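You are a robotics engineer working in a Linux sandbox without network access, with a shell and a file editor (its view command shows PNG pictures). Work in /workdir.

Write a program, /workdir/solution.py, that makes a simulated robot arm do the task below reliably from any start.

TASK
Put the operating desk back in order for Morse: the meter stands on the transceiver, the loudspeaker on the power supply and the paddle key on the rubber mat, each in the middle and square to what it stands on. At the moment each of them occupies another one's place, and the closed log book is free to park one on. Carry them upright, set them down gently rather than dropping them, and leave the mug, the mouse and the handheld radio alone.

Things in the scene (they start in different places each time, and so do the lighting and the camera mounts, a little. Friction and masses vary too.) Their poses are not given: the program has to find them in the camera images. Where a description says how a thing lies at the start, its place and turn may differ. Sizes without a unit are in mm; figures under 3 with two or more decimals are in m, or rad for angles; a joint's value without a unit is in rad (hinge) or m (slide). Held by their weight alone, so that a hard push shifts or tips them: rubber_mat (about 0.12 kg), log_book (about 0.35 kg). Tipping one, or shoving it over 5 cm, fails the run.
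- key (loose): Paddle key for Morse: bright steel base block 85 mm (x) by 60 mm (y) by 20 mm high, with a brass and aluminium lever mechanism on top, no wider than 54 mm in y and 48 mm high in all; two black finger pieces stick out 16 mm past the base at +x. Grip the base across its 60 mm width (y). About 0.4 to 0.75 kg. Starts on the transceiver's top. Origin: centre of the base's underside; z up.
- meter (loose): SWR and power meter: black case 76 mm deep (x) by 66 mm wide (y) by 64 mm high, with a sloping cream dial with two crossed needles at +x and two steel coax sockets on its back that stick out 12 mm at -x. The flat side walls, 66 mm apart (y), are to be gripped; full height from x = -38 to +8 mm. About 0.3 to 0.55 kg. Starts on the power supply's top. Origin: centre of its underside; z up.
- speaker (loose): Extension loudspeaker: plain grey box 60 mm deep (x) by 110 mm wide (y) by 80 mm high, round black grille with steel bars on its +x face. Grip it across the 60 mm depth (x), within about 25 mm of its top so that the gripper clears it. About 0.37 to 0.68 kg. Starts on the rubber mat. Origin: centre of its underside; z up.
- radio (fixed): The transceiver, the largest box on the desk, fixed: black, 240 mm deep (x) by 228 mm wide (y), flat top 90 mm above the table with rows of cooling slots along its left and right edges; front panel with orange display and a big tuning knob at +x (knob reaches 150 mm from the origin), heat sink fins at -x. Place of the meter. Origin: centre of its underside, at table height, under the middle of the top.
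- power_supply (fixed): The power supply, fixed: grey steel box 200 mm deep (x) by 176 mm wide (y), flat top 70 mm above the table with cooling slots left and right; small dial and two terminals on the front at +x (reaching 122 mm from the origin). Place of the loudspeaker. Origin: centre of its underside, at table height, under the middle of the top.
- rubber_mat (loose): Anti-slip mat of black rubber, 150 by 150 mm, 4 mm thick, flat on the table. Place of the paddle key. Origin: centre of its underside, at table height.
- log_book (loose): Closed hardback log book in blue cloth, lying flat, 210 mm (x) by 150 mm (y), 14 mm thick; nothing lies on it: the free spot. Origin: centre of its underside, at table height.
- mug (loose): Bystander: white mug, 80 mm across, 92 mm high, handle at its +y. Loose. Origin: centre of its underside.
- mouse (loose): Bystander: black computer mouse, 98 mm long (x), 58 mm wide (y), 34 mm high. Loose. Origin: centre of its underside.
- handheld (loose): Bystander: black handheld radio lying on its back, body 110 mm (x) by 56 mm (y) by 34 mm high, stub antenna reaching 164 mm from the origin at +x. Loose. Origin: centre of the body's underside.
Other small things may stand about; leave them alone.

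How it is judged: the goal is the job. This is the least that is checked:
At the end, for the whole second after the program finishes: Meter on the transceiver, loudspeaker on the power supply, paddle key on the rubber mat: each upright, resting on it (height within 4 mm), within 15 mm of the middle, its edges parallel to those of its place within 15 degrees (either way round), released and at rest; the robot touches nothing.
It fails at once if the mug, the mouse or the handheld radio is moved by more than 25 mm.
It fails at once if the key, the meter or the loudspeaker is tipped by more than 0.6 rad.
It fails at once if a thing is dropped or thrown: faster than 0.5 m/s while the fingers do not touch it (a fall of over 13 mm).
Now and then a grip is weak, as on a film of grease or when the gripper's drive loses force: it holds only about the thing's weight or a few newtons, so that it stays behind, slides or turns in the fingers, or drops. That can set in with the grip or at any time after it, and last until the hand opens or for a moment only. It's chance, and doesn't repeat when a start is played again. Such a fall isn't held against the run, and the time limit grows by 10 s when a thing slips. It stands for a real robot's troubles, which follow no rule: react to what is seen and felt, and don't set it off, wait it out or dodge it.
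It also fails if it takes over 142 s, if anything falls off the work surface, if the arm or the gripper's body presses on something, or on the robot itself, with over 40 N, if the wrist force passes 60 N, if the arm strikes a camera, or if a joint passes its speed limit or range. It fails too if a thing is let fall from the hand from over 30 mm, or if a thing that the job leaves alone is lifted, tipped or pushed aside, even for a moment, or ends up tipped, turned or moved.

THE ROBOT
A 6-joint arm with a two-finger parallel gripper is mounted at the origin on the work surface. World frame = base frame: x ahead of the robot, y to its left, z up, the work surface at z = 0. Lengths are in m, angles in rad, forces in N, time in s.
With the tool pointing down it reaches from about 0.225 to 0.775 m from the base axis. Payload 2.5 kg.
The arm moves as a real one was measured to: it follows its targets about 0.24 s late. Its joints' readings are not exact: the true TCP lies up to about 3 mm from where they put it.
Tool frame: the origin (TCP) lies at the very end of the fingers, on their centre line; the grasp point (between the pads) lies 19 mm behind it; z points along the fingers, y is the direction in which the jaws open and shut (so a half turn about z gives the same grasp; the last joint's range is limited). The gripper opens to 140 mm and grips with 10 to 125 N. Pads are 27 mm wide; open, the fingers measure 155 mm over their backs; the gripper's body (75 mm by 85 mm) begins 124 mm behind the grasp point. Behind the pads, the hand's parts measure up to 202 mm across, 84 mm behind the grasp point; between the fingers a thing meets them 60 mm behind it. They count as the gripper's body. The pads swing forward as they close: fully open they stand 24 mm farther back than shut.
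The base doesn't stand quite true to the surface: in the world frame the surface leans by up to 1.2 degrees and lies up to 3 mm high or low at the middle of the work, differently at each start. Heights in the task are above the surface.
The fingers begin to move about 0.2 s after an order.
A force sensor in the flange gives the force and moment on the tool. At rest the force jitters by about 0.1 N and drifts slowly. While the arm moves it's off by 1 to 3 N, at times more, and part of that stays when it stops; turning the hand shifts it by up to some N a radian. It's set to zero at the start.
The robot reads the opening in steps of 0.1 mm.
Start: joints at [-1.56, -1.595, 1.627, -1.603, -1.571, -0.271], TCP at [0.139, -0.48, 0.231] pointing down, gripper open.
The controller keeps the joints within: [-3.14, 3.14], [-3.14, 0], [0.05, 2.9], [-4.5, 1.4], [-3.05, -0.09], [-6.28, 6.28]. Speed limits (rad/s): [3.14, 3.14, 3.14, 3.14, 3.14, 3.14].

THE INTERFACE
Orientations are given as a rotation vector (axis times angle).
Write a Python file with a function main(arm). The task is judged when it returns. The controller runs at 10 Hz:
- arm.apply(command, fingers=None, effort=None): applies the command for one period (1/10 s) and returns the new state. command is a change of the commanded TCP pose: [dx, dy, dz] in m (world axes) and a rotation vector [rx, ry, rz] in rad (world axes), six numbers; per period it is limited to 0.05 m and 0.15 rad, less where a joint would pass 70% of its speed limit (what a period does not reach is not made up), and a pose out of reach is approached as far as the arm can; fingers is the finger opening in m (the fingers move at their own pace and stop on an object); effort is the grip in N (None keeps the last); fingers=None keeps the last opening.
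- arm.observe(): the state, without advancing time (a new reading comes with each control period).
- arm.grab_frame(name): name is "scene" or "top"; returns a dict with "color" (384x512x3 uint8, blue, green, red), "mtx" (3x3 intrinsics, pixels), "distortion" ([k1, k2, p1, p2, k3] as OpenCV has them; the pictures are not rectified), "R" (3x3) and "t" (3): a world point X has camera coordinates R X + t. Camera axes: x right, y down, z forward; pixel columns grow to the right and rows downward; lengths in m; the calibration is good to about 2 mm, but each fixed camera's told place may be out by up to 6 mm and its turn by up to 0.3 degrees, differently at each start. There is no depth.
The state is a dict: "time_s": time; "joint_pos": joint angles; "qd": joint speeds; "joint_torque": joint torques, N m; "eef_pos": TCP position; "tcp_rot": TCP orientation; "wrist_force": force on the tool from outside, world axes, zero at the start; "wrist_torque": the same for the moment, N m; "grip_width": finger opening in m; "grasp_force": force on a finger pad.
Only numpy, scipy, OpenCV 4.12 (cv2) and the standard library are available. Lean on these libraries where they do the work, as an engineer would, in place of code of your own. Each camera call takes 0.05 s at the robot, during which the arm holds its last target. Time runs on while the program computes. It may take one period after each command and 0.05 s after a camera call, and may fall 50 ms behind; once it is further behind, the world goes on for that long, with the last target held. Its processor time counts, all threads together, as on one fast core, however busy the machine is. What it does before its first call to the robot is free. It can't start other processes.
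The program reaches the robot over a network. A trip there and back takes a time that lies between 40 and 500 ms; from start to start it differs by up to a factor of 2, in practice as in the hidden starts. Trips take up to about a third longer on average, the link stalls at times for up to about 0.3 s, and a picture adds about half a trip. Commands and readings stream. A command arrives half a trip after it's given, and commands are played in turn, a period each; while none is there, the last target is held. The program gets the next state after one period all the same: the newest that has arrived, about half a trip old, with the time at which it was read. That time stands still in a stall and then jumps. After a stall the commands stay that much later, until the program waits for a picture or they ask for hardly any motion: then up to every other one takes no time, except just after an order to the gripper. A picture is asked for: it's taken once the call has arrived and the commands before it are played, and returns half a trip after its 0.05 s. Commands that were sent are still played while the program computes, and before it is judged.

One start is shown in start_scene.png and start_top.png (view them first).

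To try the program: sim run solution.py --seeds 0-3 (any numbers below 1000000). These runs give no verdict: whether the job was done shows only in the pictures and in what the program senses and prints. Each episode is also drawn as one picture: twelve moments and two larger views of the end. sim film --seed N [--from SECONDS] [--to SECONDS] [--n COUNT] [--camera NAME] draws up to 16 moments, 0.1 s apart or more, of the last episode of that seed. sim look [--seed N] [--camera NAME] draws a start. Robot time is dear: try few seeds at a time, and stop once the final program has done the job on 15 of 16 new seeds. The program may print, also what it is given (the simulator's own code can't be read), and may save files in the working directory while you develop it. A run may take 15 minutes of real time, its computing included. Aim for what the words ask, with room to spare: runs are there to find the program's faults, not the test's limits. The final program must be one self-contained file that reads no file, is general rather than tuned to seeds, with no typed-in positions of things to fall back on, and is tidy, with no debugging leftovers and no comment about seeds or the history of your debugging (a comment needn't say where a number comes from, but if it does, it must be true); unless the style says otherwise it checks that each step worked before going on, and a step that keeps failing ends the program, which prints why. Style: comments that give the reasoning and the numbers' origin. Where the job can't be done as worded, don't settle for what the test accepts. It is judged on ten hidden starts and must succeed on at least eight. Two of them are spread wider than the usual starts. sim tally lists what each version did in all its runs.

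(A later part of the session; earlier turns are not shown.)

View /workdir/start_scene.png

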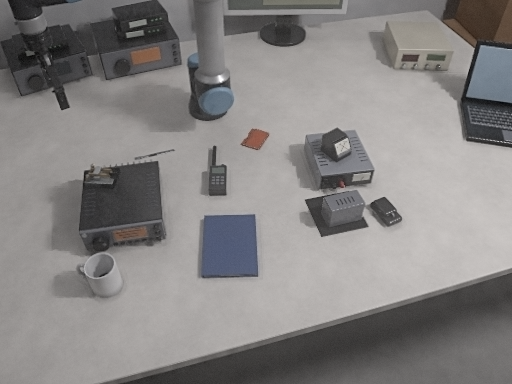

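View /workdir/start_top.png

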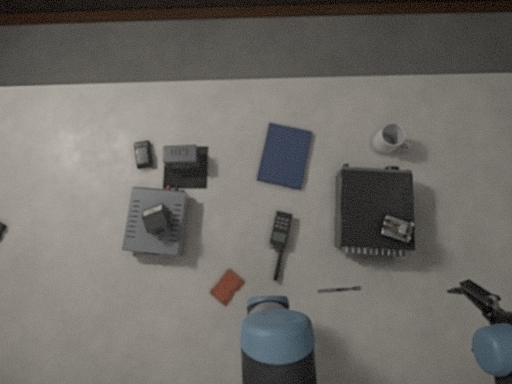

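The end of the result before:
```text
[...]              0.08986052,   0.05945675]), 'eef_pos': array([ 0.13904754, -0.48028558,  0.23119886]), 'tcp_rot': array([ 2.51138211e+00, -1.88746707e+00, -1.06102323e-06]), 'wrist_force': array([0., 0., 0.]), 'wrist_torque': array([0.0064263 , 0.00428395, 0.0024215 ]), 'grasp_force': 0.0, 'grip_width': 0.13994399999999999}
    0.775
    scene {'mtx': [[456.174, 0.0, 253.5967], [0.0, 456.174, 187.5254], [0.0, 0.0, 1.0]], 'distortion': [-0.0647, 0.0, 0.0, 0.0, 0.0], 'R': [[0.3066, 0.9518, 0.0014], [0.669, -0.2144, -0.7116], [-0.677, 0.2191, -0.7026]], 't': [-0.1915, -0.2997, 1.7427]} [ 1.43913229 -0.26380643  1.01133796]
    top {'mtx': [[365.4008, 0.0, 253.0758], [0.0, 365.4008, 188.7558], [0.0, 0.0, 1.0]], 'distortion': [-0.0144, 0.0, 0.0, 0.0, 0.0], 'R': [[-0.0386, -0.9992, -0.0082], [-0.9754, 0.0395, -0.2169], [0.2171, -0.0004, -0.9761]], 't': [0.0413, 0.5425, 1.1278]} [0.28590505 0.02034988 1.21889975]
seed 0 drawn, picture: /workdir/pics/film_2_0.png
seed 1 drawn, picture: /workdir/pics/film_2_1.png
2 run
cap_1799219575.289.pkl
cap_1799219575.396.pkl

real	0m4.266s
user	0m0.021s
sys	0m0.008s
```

```bash
cd /workdir; sed -i '/print/d' cap.py; sed -i '/^    for n in (.scene.,.top.):$/d' cap.py; cat cap.py; for s in $(seq 2 23); do sim run cap.py --seeds $s >/dev/null; done; ls data | wc -l; cat > view.py <<'E'
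import pickle,glob,numpy as np,cv2
def load(i):
    d=pickle.load(open(f'data/s{i}.pkl','rb'))
    return d
E
cd data; python3 - <<'E'
import glob,pickle,os,numpy as np
fs=sorted(glob.glob('cap_*'))
for i,f in enumerate(fs):
    d=pickle.load(open(f,'rb')); print(i,np.round(-np.array(d['scene'][0]['R']).T@d['scene'][0]['t'],3),np.round(-np.array(d['top'][0]['R']).T@d['top'][0]['t'],3), np.std(d['top'][0]['color'].astype(float)-d['top'][1]['color'])/1.41, np.std(d['scene'][0]['color'].astype(float)-d['scene'][1]['color'])/1.41)
    os.rename(f,f's{i}.pkl')
E
```

```text
import numpy as np, pickle, time, os
def main(arm):
    s=arm.observe(); out={'s':s,'scene':[],'top':[]}
    for k in range(3):
        for n in ('scene','top'):
            out[n].append(arm.grab_frame(n))
    s2=arm.apply([0]*6)
    n=len(os.listdir('/workdir/data'))
    pickle.dump(out,open(f'/workdir/data/cap_{time.time():.3f}.pkl','wb'))
24
0 [ 1.439 -0.264  1.011] [0.286 0.02  1.219] 4.2526792154647515 1.4560217841870498
1 [ 1.42  -0.255  1.064] [ 0.284 -0.005  1.196] 2.876246942901471 1.6388637451920873
2 [ 1.435 -0.252  1.049] [0.273 0.019 1.219] 3.3195233546707557 1.7397846149389773
3 [ 1.417 -0.259  1.065] [0.266 0.012 1.214] 3.3250330644552646 1.664272977359327
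4 [ 1.448 -0.224  1.044] [0.281 0.01  1.224] 3.0945801534409783 1.7238322859824096
5 [ 1.426 -0.274  1.044] [0.276 0.01  1.205] 3.4341364861749017 1.6225726772948836
6 [ 1.436 -0.253  1.046] [3.200e-01 1.000e-03 1.214e+00] 3.8898351209082076 1.7392814448587097
7 [ 1.404 -0.277  1.03 ] [ 0.251 -0.01   1.197] 3.1199418324998236 1.6679780442549288
8 [ 1.46  -0.243  1.019] [0.306 0.029 1.212] 3.978069794603762 1.5555636617542319
9 [ 1.441 -0.229  1.026] [0.293 0.027 1.222] 2.955227355884114 1.5128116725907625
10 [ 1.437 -0.247  1.036] [ 0.319 -0.     1.23 ] 3.2703371027158448 1.5966066204585694
11 [ 1.406 -0.22   1.055] [0.263 0.019 1.221] 3.6009026082980093 1.5641828060705127
12 [ 1.412 -0.227  1.075] [0.269 0.037 1.206] 2.9967510971938327 1.4708006429917864
13 [ 1.456 -0.248  1.042] [0.314 0.009 1.224] 3.874715598616162 1.714905333263294
14 [ 1.429 -0.246  1.054] [0.286 0.028 1.21 ] 4.071305647963589 1.5408867503498902
15 [ 1.418 -0.284  1.032] [0.269 0.004 1.217] 3.046526711122546 1.5801291774084993
16 [ 1.447 -0.238  1.039] [0.28  0.006 1.221] 2.9203052441470048 1.522618578847213
17 [ 1.428 -0.275  1.05 ] [0.298 0.012 1.205] 2.9778714023605293 1.8073422842743223
18 [ 1.415 -0.243  1.046] [ 0.266 -0.002  1.216] 3.628331162912978 1.5518228418483544
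19 [ 1.436 -0.26   1.048] [ 2.860e-01 -1.000e-03  1.211e+00] 3.1653268479934824 1.819007696049194
20 [ 1.419 -0.245  1.08 ] [0.284 0.051 1.219] 3.172374123523281 1.6924253927722854
21 [ 1.439 -0.254  1.053] [0.319 0.046 1.21 ] 3.6860642668035464 1.789649320323423
22 [ 1.44  -0.221  1.051] [0.28  0.013 1.193] 2.998211410021624 1.6394837610338053
23 [ 1.419 -0.228  1.052] [0.28  0.035 1.229] 3.2776886214338585 1.6487279795688556
```

```bash
cd /workdir; mv data/s0.pkl data/t; mv data/s1.pkl data/s0.pkl; mv data/t data/s1.pkl; cat > view.py <<'E'
import pickle,glob,numpy as np,cv2
def load(i):
    d=pickle.load(open(f'data/s{i}.pkl','rb'))
    o={}
    for n in('scene','top'):
        f=dict(d[n][0]); f['color']=np.mean([g['color'] for g in d[n]],0).astype(np.float32); o[n]=f
    return o
E
python3 -c "
from view import *
T=[load(i)['top']['color'][70:310,60:450] for i in range(6,24)]
S=[load(i)['scene']['color'][90:330,50:440] for i in range(6,24)]
for k in range(2):
  rows=[np.hstack([T[k*9+i*2+j] if i*2+j<9 else T[0]*0 for j in range(2)]+[S[k*9+i*2+j] if i*2+j<9 else T[0]*0 for j in range(2)]) for i in range(5)]
  cv2.imwrite('ab'[k]+'.png',np.vstack(rows))
d=load(0)
cv2.imwrite('c.png',np.vstack([cv2.resize(d['top']['color'][110:280,80:430],None,fx=4,fy=4,interpolation=cv2.INTER_CUBIC),cv2.resize(d['scene']['color'][120:290,70:420],None,fx=4,fy=4,interpolation=cv2.INTER_CUBIC)])*1.3)
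"
```

View /workdir/a.png

View /workdir/b.png

View /workdir/c.png

```text
[ WARN:0@0.126] global loadsave.cpp:1063 imwrite_ Unsupported depth image for selected encoder is fallbacked to CV_8U.
```

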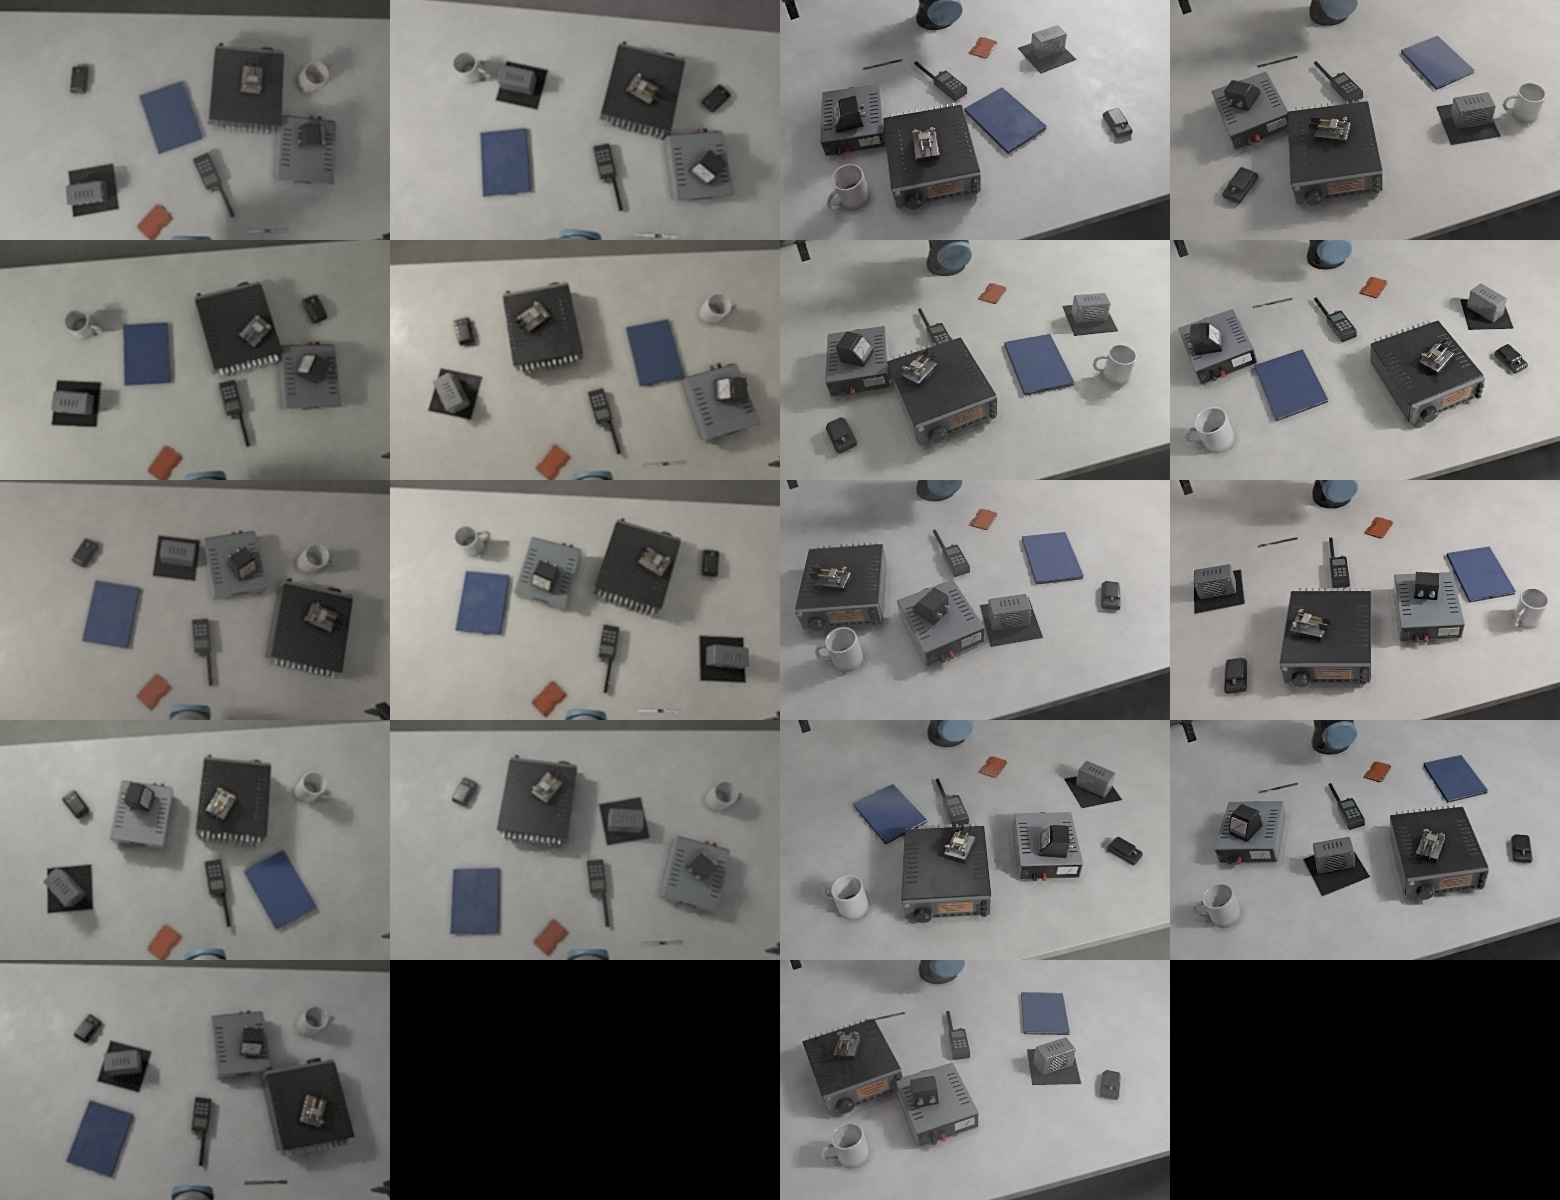

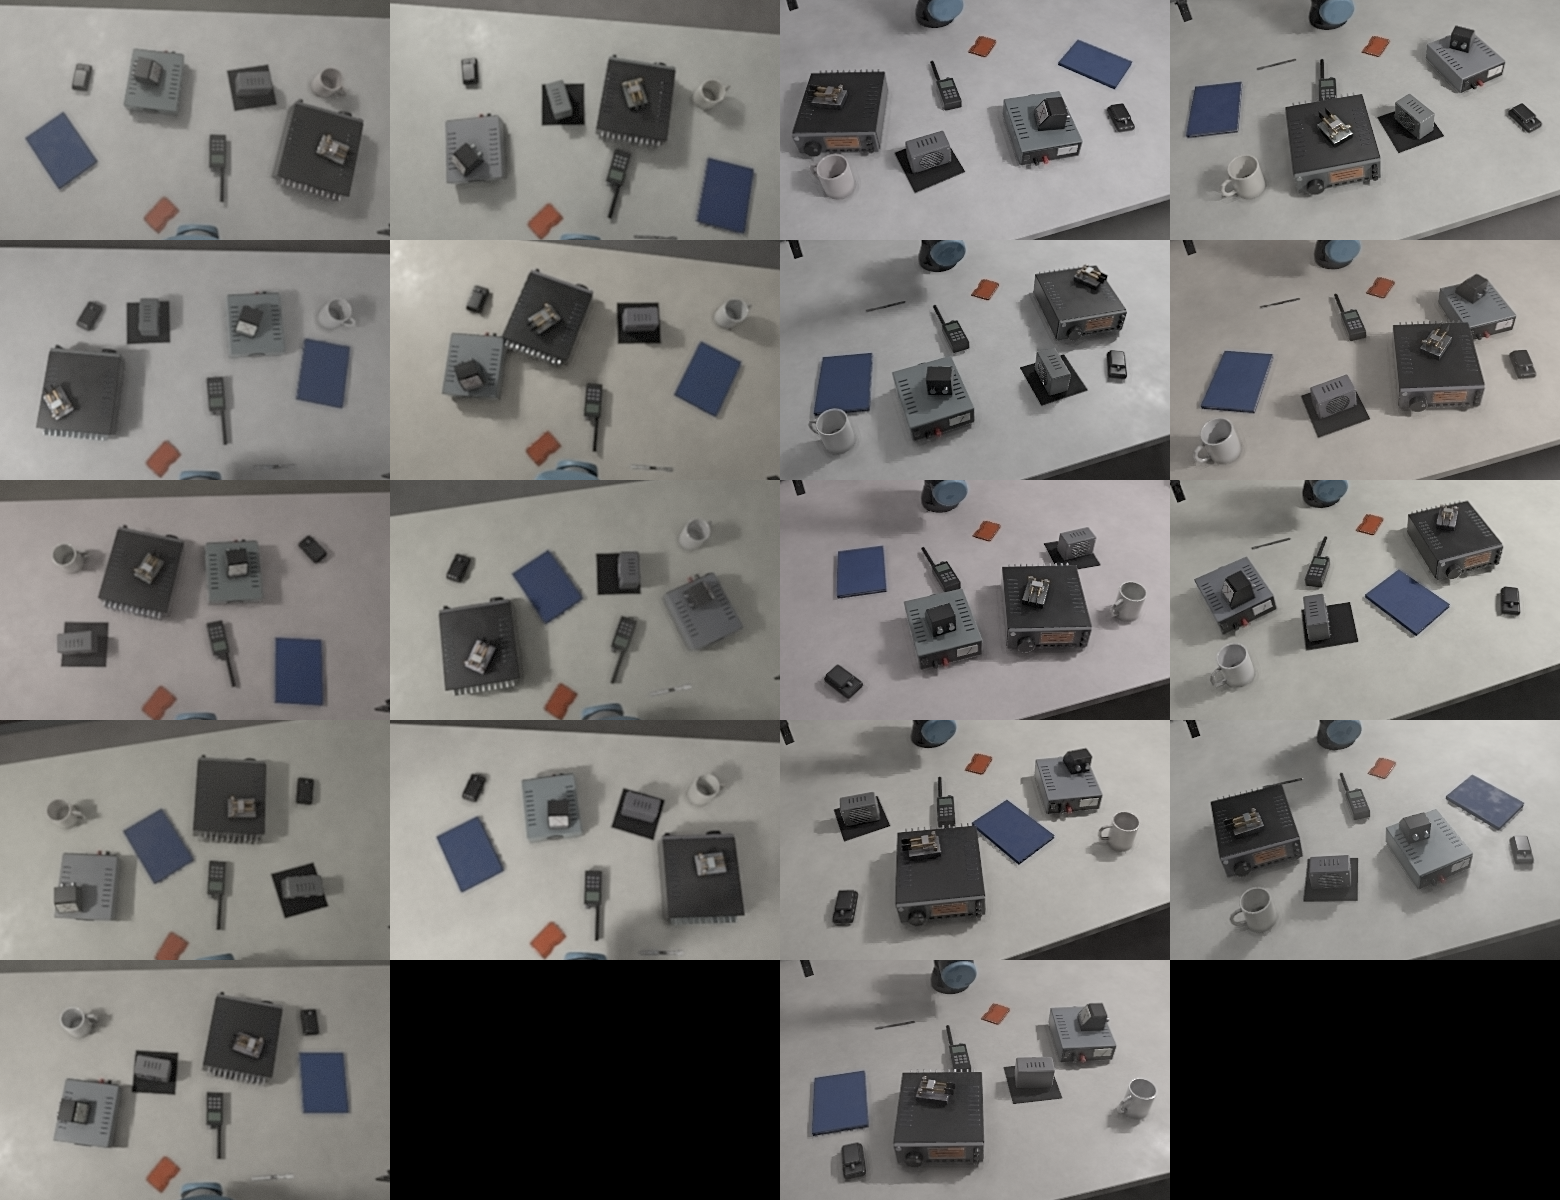

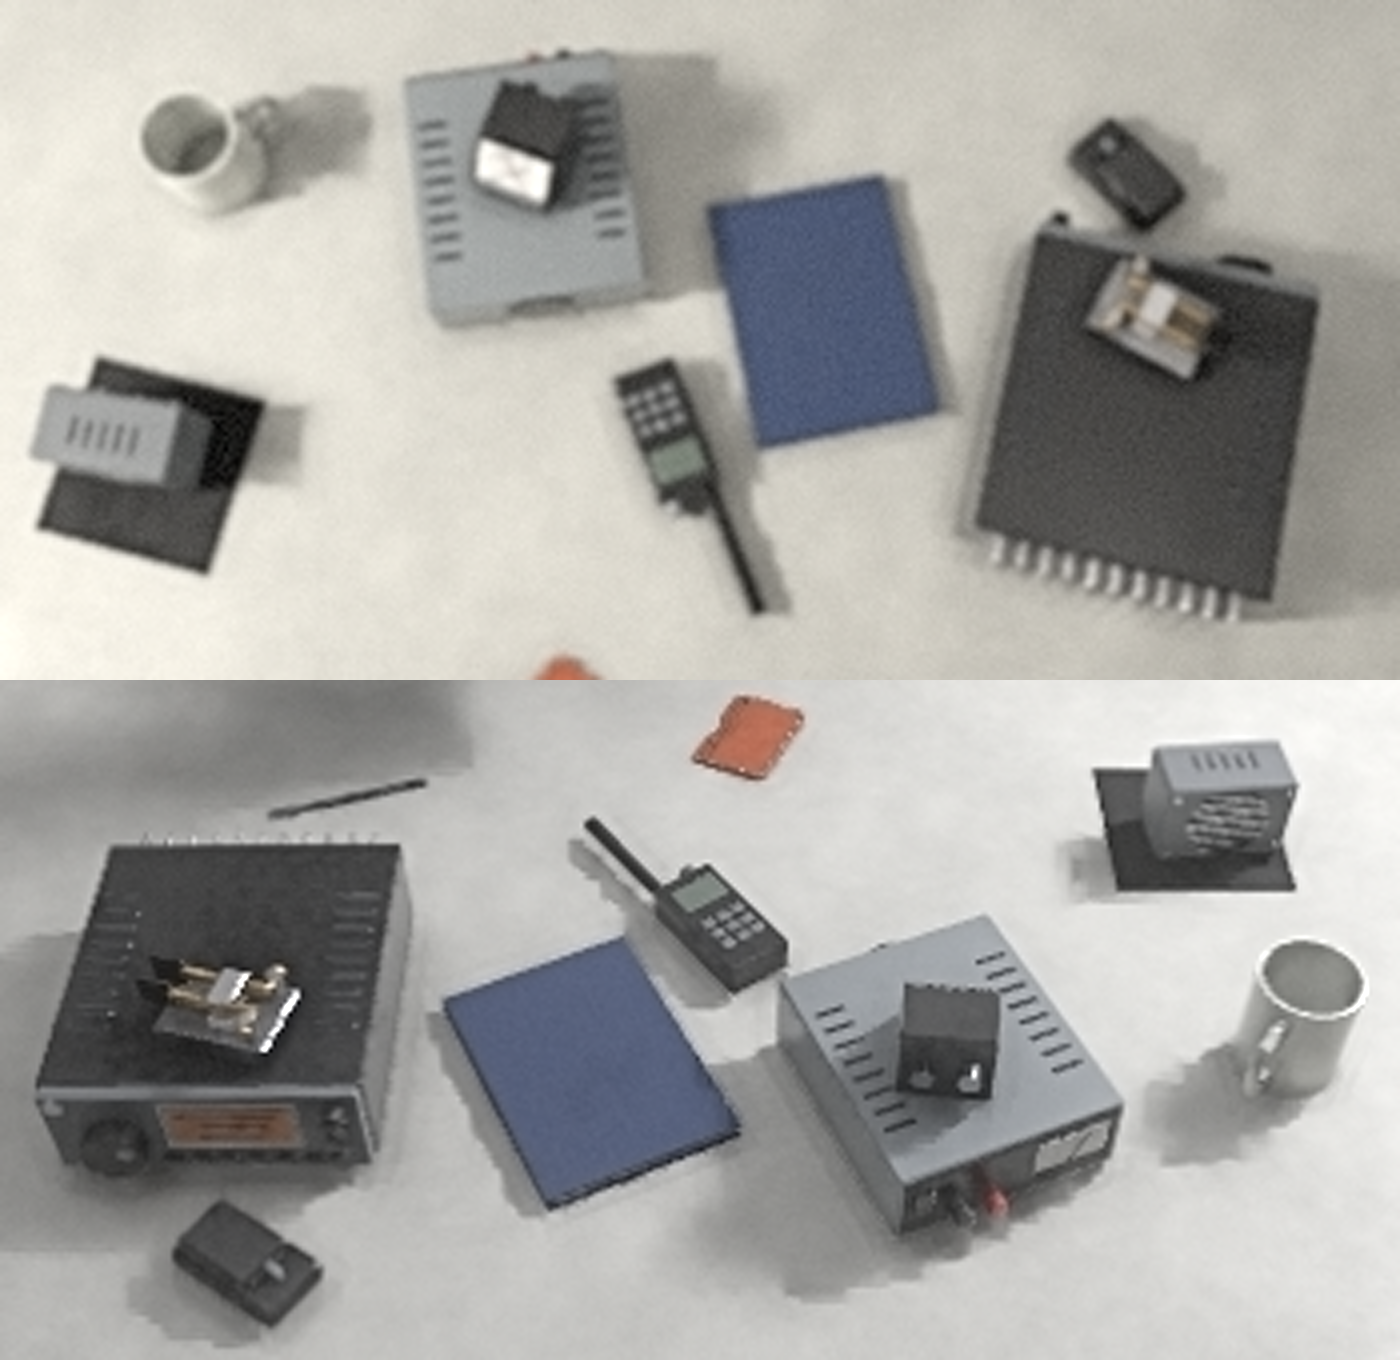

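```bash
cd /workdir; cat > rough.py <<'E'
from view import *
def proj(f,P):
    X=P@np.array(f['R']).T+f['t']; u=X[...,:2]/X[...,2:]; u=u*(1+f['distortion'][0]*(u**2).sum(-1,keepdims=True)); K=np.array(f['mtx'])
    return (u*K[0,0]+K[:2,2]).astype(np.float32)
def ortho(f,z,c=(0.5,0,0),half=(0.35,0.65),res=.004):
    a,b=np.meshgrid(np.arange(-half[0],half[0]+1e-9,res),np.arange(-half[1],half[1]+1e-9,res),indexing='ij')
    cs,sn=np.cos(c[2]),np.sin(c[2])
    P=np.stack([c[0]+cs*a-sn*b,c[1]+sn*a+cs*b,z+0*a],-1)
    return cv2.remap(f['color'],proj(f,P),None,cv2.INTER_CUBIC)
if __name__=='__main__':
    K=[];K2=[]
    for i in range(24):
        d=load(i); o=ortho(d['top'],.09); g=o.mean(2); g/=np.median(g)
        dark=((g<.55)&(o[...,0]<o[...,2]*1.25)).astype(np.float32); dark[155:]=0
        s=cv2.blur(dark,(55,55)); r,c=np.unravel_index(s.argmax(),s.shape)
        m=np.zeros_like(g); cv2.circle(m,(c,r),24,1,-1)
        s=cv2.GaussianBlur(np.maximum(g-.45,0)*m,(0,0),5); r,c=np.unravel_index(s.argmax(),s.shape)
        p=np.array([.15+r*.004,-.65+c*.004,.1])
        for n,L in(('top',K),('scene',K2)):
            u=proj(d[n],p); L.append(cv2.resize(cv2.getRectSubPix(d[n]['color'],(48,48),tuple(map(float,u))),None,fx=4,fy=4,interpolation=cv2.INTER_CUBIC))
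    cv2.imwrite('a.png',np.clip(1.3*np.vstack([np.hstack(L[k*8:k*8+8]) for k in range(3) for L in (K,K2)]),0,255).astype(np.uint8))
E
python3 rough.py
```

View /workdir/a.png

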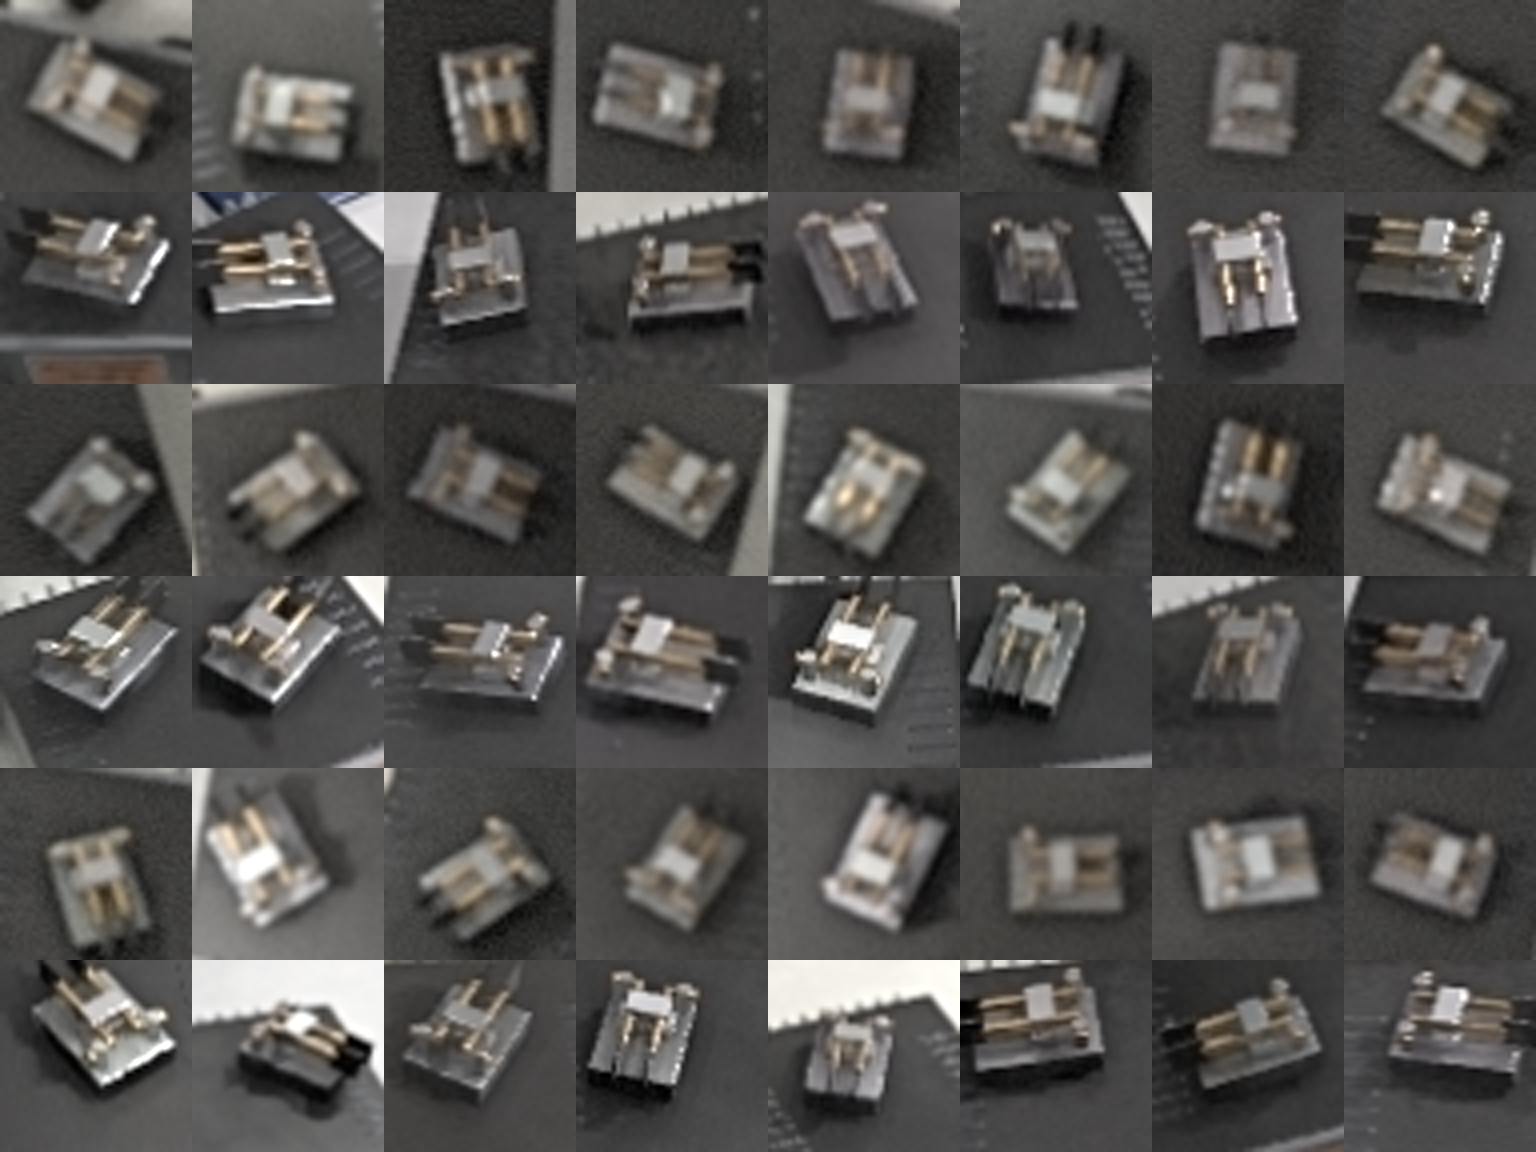

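```bash
cd /workdir; cat > vis.py <<'E'
import cv2
import numpy as np
from scipy.optimize import least_squares
from scipy.spatial import ConvexHull
from scipy.spatial.transform import Rotation

cv2.setNumThreads(1)
CAMERAS = ("top", "scene")
MM = 0.001


def wrap(angle, period=2 * np.pi):
    return (angle + period / 2) % period - period / 2


def rot_z(yaw):
    c, s = np.cos(yaw), np.sin(yaw)
    return np.array([[c, -s, 0], [s, c, 0], [0, 0, 1]])


def placed(points, pose):
    """Points of a thing's own frame in the desk frame; a pose is (x, y, z, yaw)."""
    return points @ rot_z(pose[3]).T + pose[:3]


class Shape:
    def __init__(self, length, width, height, face=None):
        self.size = np.array([length, width, height]) * MM
        self.face = (face or height) * MM
        self.solids, self.corners = [], np.empty((0, 3))
        self.ends, self.weight, self.light = np.empty((0, 2, 3)), np.empty(0), np.empty((0, 3))

    def line(self, a, b, weight=1.0, light=(0, 0, 0)):
        pieces = max(1, round(np.linalg.norm(np.subtract(b, a)) / 22))
        cuts = np.linspace(a, b, pieces + 1) * MM
        self.ends = np.concatenate([self.ends, np.stack([cuts[:-1], cuts[1:]], 1)])
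        self.weight = np.append(self.weight, [weight] * pieces)
        self.light = np.concatenate([self.light, [light] * pieces])
        return self

    def outline(self, ring, weight=1.0, tone=0):
        ring = np.array(ring, float)
        for a, b in zip(ring, np.roll(ring, 1, 0)):
            inward = ring.mean(0) - (a + b) / 2
            self.line(a, b, weight, tone * inward / np.linalg.norm(inward))
        return self

    def solid(self, corners):
        corners = np.array(corners, float) * MM
        self.solids.append(np.unique(ConvexHull(corners).equations.round(6), axis=0))
        self.corners = np.concatenate([self.corners, corners])
        return self

    def box(self, x, y, z, top=1.0, sides=0.0, foot=0.0, tone=0):
        plan = [(x[0], y[0]), (x[1], y[0]), (x[1], y[1]), (x[0], y[1])]
        low, high = ([(*p, h) for p in plan] for h in z)
        if top:
            self.outline(high, top, tone)
        if foot:
            self.outline(low, foot)
        if sides:
            for a, b in zip(low, high):
                self.line(a, b, sides)
        return self.solid(low + high)


def make_shapes():
    radio = Shape(240, 228, 90).box((-120, 120), (-114, 114), (0, 90), sides=0.3)
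    supply = Shape(200, 176, 70).box((-100, 100), (-88, 88), (0, 70), sides=0.3)
    mat = Shape(150, 150, 4).box((-75, 75), (-75, 75), (0, 4), tone=-1)
    book = Shape(210, 150, 14).box((-105, 105), (-75, 75), (0, 14))
    key = Shape(85, 60, 48, face=20).box((-42.5, 42.5), (-30, 30), (0, 20))
    speaker = Shape(60, 110, 80).box((-30, 30), (-55, 55), (0, 80), sides=0.7, foot=0.7)
    meter = Shape(76, 66, 64)
    profile = [(-38, 0), (38, 0), (38, 20), (8, 64), (-38, 64)]
    left, right = ([(x, y, z) for x, z in profile] for y in (33, -33))
    meter.solid(left + right).outline(left).outline(right)
    for a, b in zip(left, right):
        meter.line(a, b)
    return dict(radio=radio, supply=supply, mat=mat, book=book, key=key, speaker=speaker, meter=meter)


SHAPES = make_shapes()
E
cat > t1.py <<'E'
from rough import *
from vis import *
import time
def fields(o):
    g=cv2.GaussianBlur(o,(0,0),.8)
    gx=cv2.Sobel(g,-1,0,1)/8; gy=cv2.Sobel(g,-1,1,0)/8
    m=cv2.GaussianBlur(o.mean(2),(0,0),2)+20
    z=(gx+1j*gy)/m[...,None]; z2=(z*z).mean(2); 
    return z2/(abs(z2)+.04**2)
R={}
out=[]
for i in range(24):
    d=load(i); f=d['top']; found={}
    for n in('book','radio','supply','mat'):
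        S=SHAPES[n]; o=ortho(f,S.face); F=fields(o); g=o.mean(2)/np.median(o.mean(2))
        blue=(o[...,0]-o[...,2])/(o[...,0]+o[...,2]+1)
        X,Y=np.meshgrid(.15+.004*np.arange(o.shape[0]),-.65+.004*np.arange(o.shape[1]),indexing='ij')
        tone={'book':blue>.12,'radio':(g<.65)&(blue<.12),'supply':(blue<.12)&(g>.45),'mat':g<.4}[n].astype(np.float32)
        ok=(np.hypot(X,Y)<.8)&(np.hypot(X,Y)>.28)&(X<.75)
        for m,p in found.items(): ok&=np.hypot(X-p[0],Y-p[1])>.14
        A=np.dstack([F.real,F.imag,tone]).astype(np.float32); best=(-9,)
        for yaw in np.radians(np.arange(-45,45 if n!='book' else 135,3)):
            T=np.zeros((91,91,3),np.float32)
            E=placed(S.ends,np.array([0,0,0,yaw])); E=E[(S.ends[:,:,2]>S.face-1e-4).all(1)]
            t=E[:,1]-E[:,0]; nn=(1j*(t[:,0]+1j*t[:,1]))**2; nn/=abs(nn)
            for k in np.linspace(.1,.9,5):
                p=np.round((E[:,0]+k*t)[:,:2]/.004+45).astype(int)
                np.add.at(T,(p[:,0],p[:,1],0),nn.real/len(E)/5);np.add.at(T,(p[:,0],p[:,1],1),nn.imag/len(E)/5)
            M=np.zeros((91,91),np.float32); c=placed(S.corners[:4],np.array([0,0,0,yaw]))
            cv2.fillConvexPoly(M,np.round(c[:,1::-1]/.004+45).astype(np.int32),1); T[...,2]=M/M.sum()*(.3 if n=='supply' else 1)
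            r=cv2.matchTemplate(cv2.copyMakeBorder(A,45,45,45,45,0),T,cv2.TM_CCORR)*ok
            k=r.argmax()
            if r.flat[k]>best[0]: best=(r.flat[k],X.flat[k],Y.flat[k],yaw)
        found[n]=np.array([best[1],best[2],0,best[3]])
    print(i,{n:np.round([p[0],p[1],np.degrees(p[3])],2).tolist() for n,p in found.items()})
    im=f['color'].astype(np.uint8).copy()
    for n,p in found.items(): cv2.polylines(im,[np.round(proj(f,placed(SHAPES[n].corners[4:8],p))).astype(np.int32)],True,(0,255,0))
    out.append(im[70:310,60:450]); R[i]=found
cv2.imwrite('a.png',np.vstack([np.hstack(out[k*4:k*4+4]) for k in range(6)]))
pickle.dump(R,open('rough.pkl','wb'))
rows=[]
for n in('radio','supply','book'):
  rows.append(np.hstack([np.median([ortho(load(i)[c],SHAPES[n].face,R[i][n][[0,1,3]],(.16,.16),.0008) for i in range(24)],0) for c in CAMERAS]))
cv2.imwrite('b.png',np.clip(np.vstack(rows)*1.5,0,255).astype(np.uint8))
E
python3 t1.py
```

View /workdir/a.png

View /workdir/b.png

```text
0 {'book': [0.56, -0.1, 9.0], 'radio': [0.45, -0.34, -15.0], 'supply': [0.67, 0.14, 6.0], 'mat': [0.45, 0.46, -15.0]}
1 {'book': [0.35, 0.28, 12.0], 'radio': [0.65, 0.18, 15.0], 'supply': [0.65, -0.16, -3.0], 'mat': [0.36, -0.32, 0.0]}
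2 {'book': [0.62, 0.07, -18.0], 'radio': [0.45, -0.35, -12.0], 'supply': [0.65, -0.15, -15.0], 'mat': [0.54, 0.45, -12.0]}
3 {'book': [0.68, 0.08, 27.0], 'radio': [0.42, -0.37, 3.0], 'supply': [0.66, -0.17, -12.0], 'mat': [0.41, 0.35, 0.0]}
4 {'book': [0.53, -0.39, 9.0], 'radio': [0.66, 0.15, -12.0], 'supply': [0.66, -0.15, -12.0], 'mat': [0.4, 0.48, 0.0]}
5 {'book': [0.51, -0.03, 0.0], 'radio': [0.44, 0.37, -9.0], 'supply': [0.42, -0.37, -15.0], 'mat': [0.64, 0.27, -9.0]}
6 {'book': [0.57, 0.08, 21.0], 'radio': [0.66, -0.17, -3.0], 'supply': [0.47, -0.36, -6.0], 'mat': [0.32, 0.32, 12.0]}
7 {'book': [0.39, 0.27, 12.0], 'radio': [0.66, -0.15, -9.0], 'supply': [0.43, -0.35, 9.0], 'mat': [0.65, 0.25, -6.0]}
8 {'book': [0.59, 0.15, -3.0], 'radio': [0.63, -0.15, 9.0], 'supply': [0.45, -0.37, -3.0], 'mat': [0.45, 0.39, -9.0]}
9 {'book': [0.58, -0.23, 9.0], 'radio': [0.67, 0.14, 9.0], 'supply': [0.4, -0.42, 12.0], 'mat': [0.47, 0.45, -15.0]}
10 {'book': [0.48, 0.28, -9.0], 'radio': [0.44, -0.37, -12.0], 'supply': [0.65, -0.13, 12.0], 'mat': [0.68, 0.06, -6.0]}
11 {'book': [0.52, 0.37, -3.0], 'radio': [0.66, -0.15, -15.0], 'supply': [0.63, 0.15, -12.0], 'mat': [0.38, -0.44, 0.0]}
12 {'book': [0.37, -0.26, 24.0], 'radio': [0.67, -0.13, -12.0], 'supply': [0.64, 0.17, -12.0], 'mat': [0.42, 0.43, 0.0]}
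13 {'book': [0.35, 0.37, 0.0], 'radio': [0.67, 0.17, -6.0], 'supply': [0.43, -0.35, -15.0], 'mat': [0.61, -0.12, 12.0]}
14 {'book': [0.33, 0.3, -18.0], 'radio': [0.45, -0.35, 12.0], 'supply': [0.65, -0.14, 9.0], 'mat': [0.57, 0.25, -15.0]}
15 {'book': [0.42, 0.47, 39.0], 'radio': [0.44, -0.37, -15.0], 'supply': [0.66, 0.17, -6.0], 'mat': [0.66, -0.17, 12.0]}
16 {'book': [0.35, -0.46, -9.0], 'radio': [0.63, -0.14, -6.0], 'supply': [0.42, 0.36, 9.0], 'mat': [0.61, 0.1, 6.0]}
17 {'book': [0.5, -0.39, -9.0], 'radio': [0.42, 0.39, -6.0], 'supply': [0.65, -0.17, 3.0], 'mat': [0.67, 0.19, 3.0]}
18 {'book': [0.52, -0.39, -21.0], 'radio': [0.64, 0.16, -12.0], 'supply': [0.46, 0.38, 6.0], 'mat': [0.69, -0.15, 9.0]}
19 {'book': [0.32, -0.33, -3.0], 'radio': [0.65, 0.17, -15.0], 'supply': [0.65, -0.13, 3.0], 'mat': [0.43, 0.37, -3.0]}
20 {'book': [0.61, 0.11, 27.0], 'radio': [0.43, 0.34, 0.0], 'supply': [0.44, -0.39, 15.0], 'mat': [0.62, -0.14, -9.0]}
21 {'book': [0.57, 0.12, 21.0], 'radio': [0.67, -0.14, -12.0], 'supply': [0.47, 0.36, -15.0], 'mat': [0.35, -0.32, 6.0]}
22 {'book': [0.49, 0.39, 30.0], 'radio': [0.44, -0.34, 6.0], 'supply': [0.65, 0.13, 12.0], 'mat': [0.65, -0.15, -15.0]}
23 {'book': [0.51, -0.43, 0.0], 'radio': [0.66, -0.16, -12.0], 'supply': [0.42, 0.35, -9.0], 'mat': [0.57, 0.14, -3.0]}
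```

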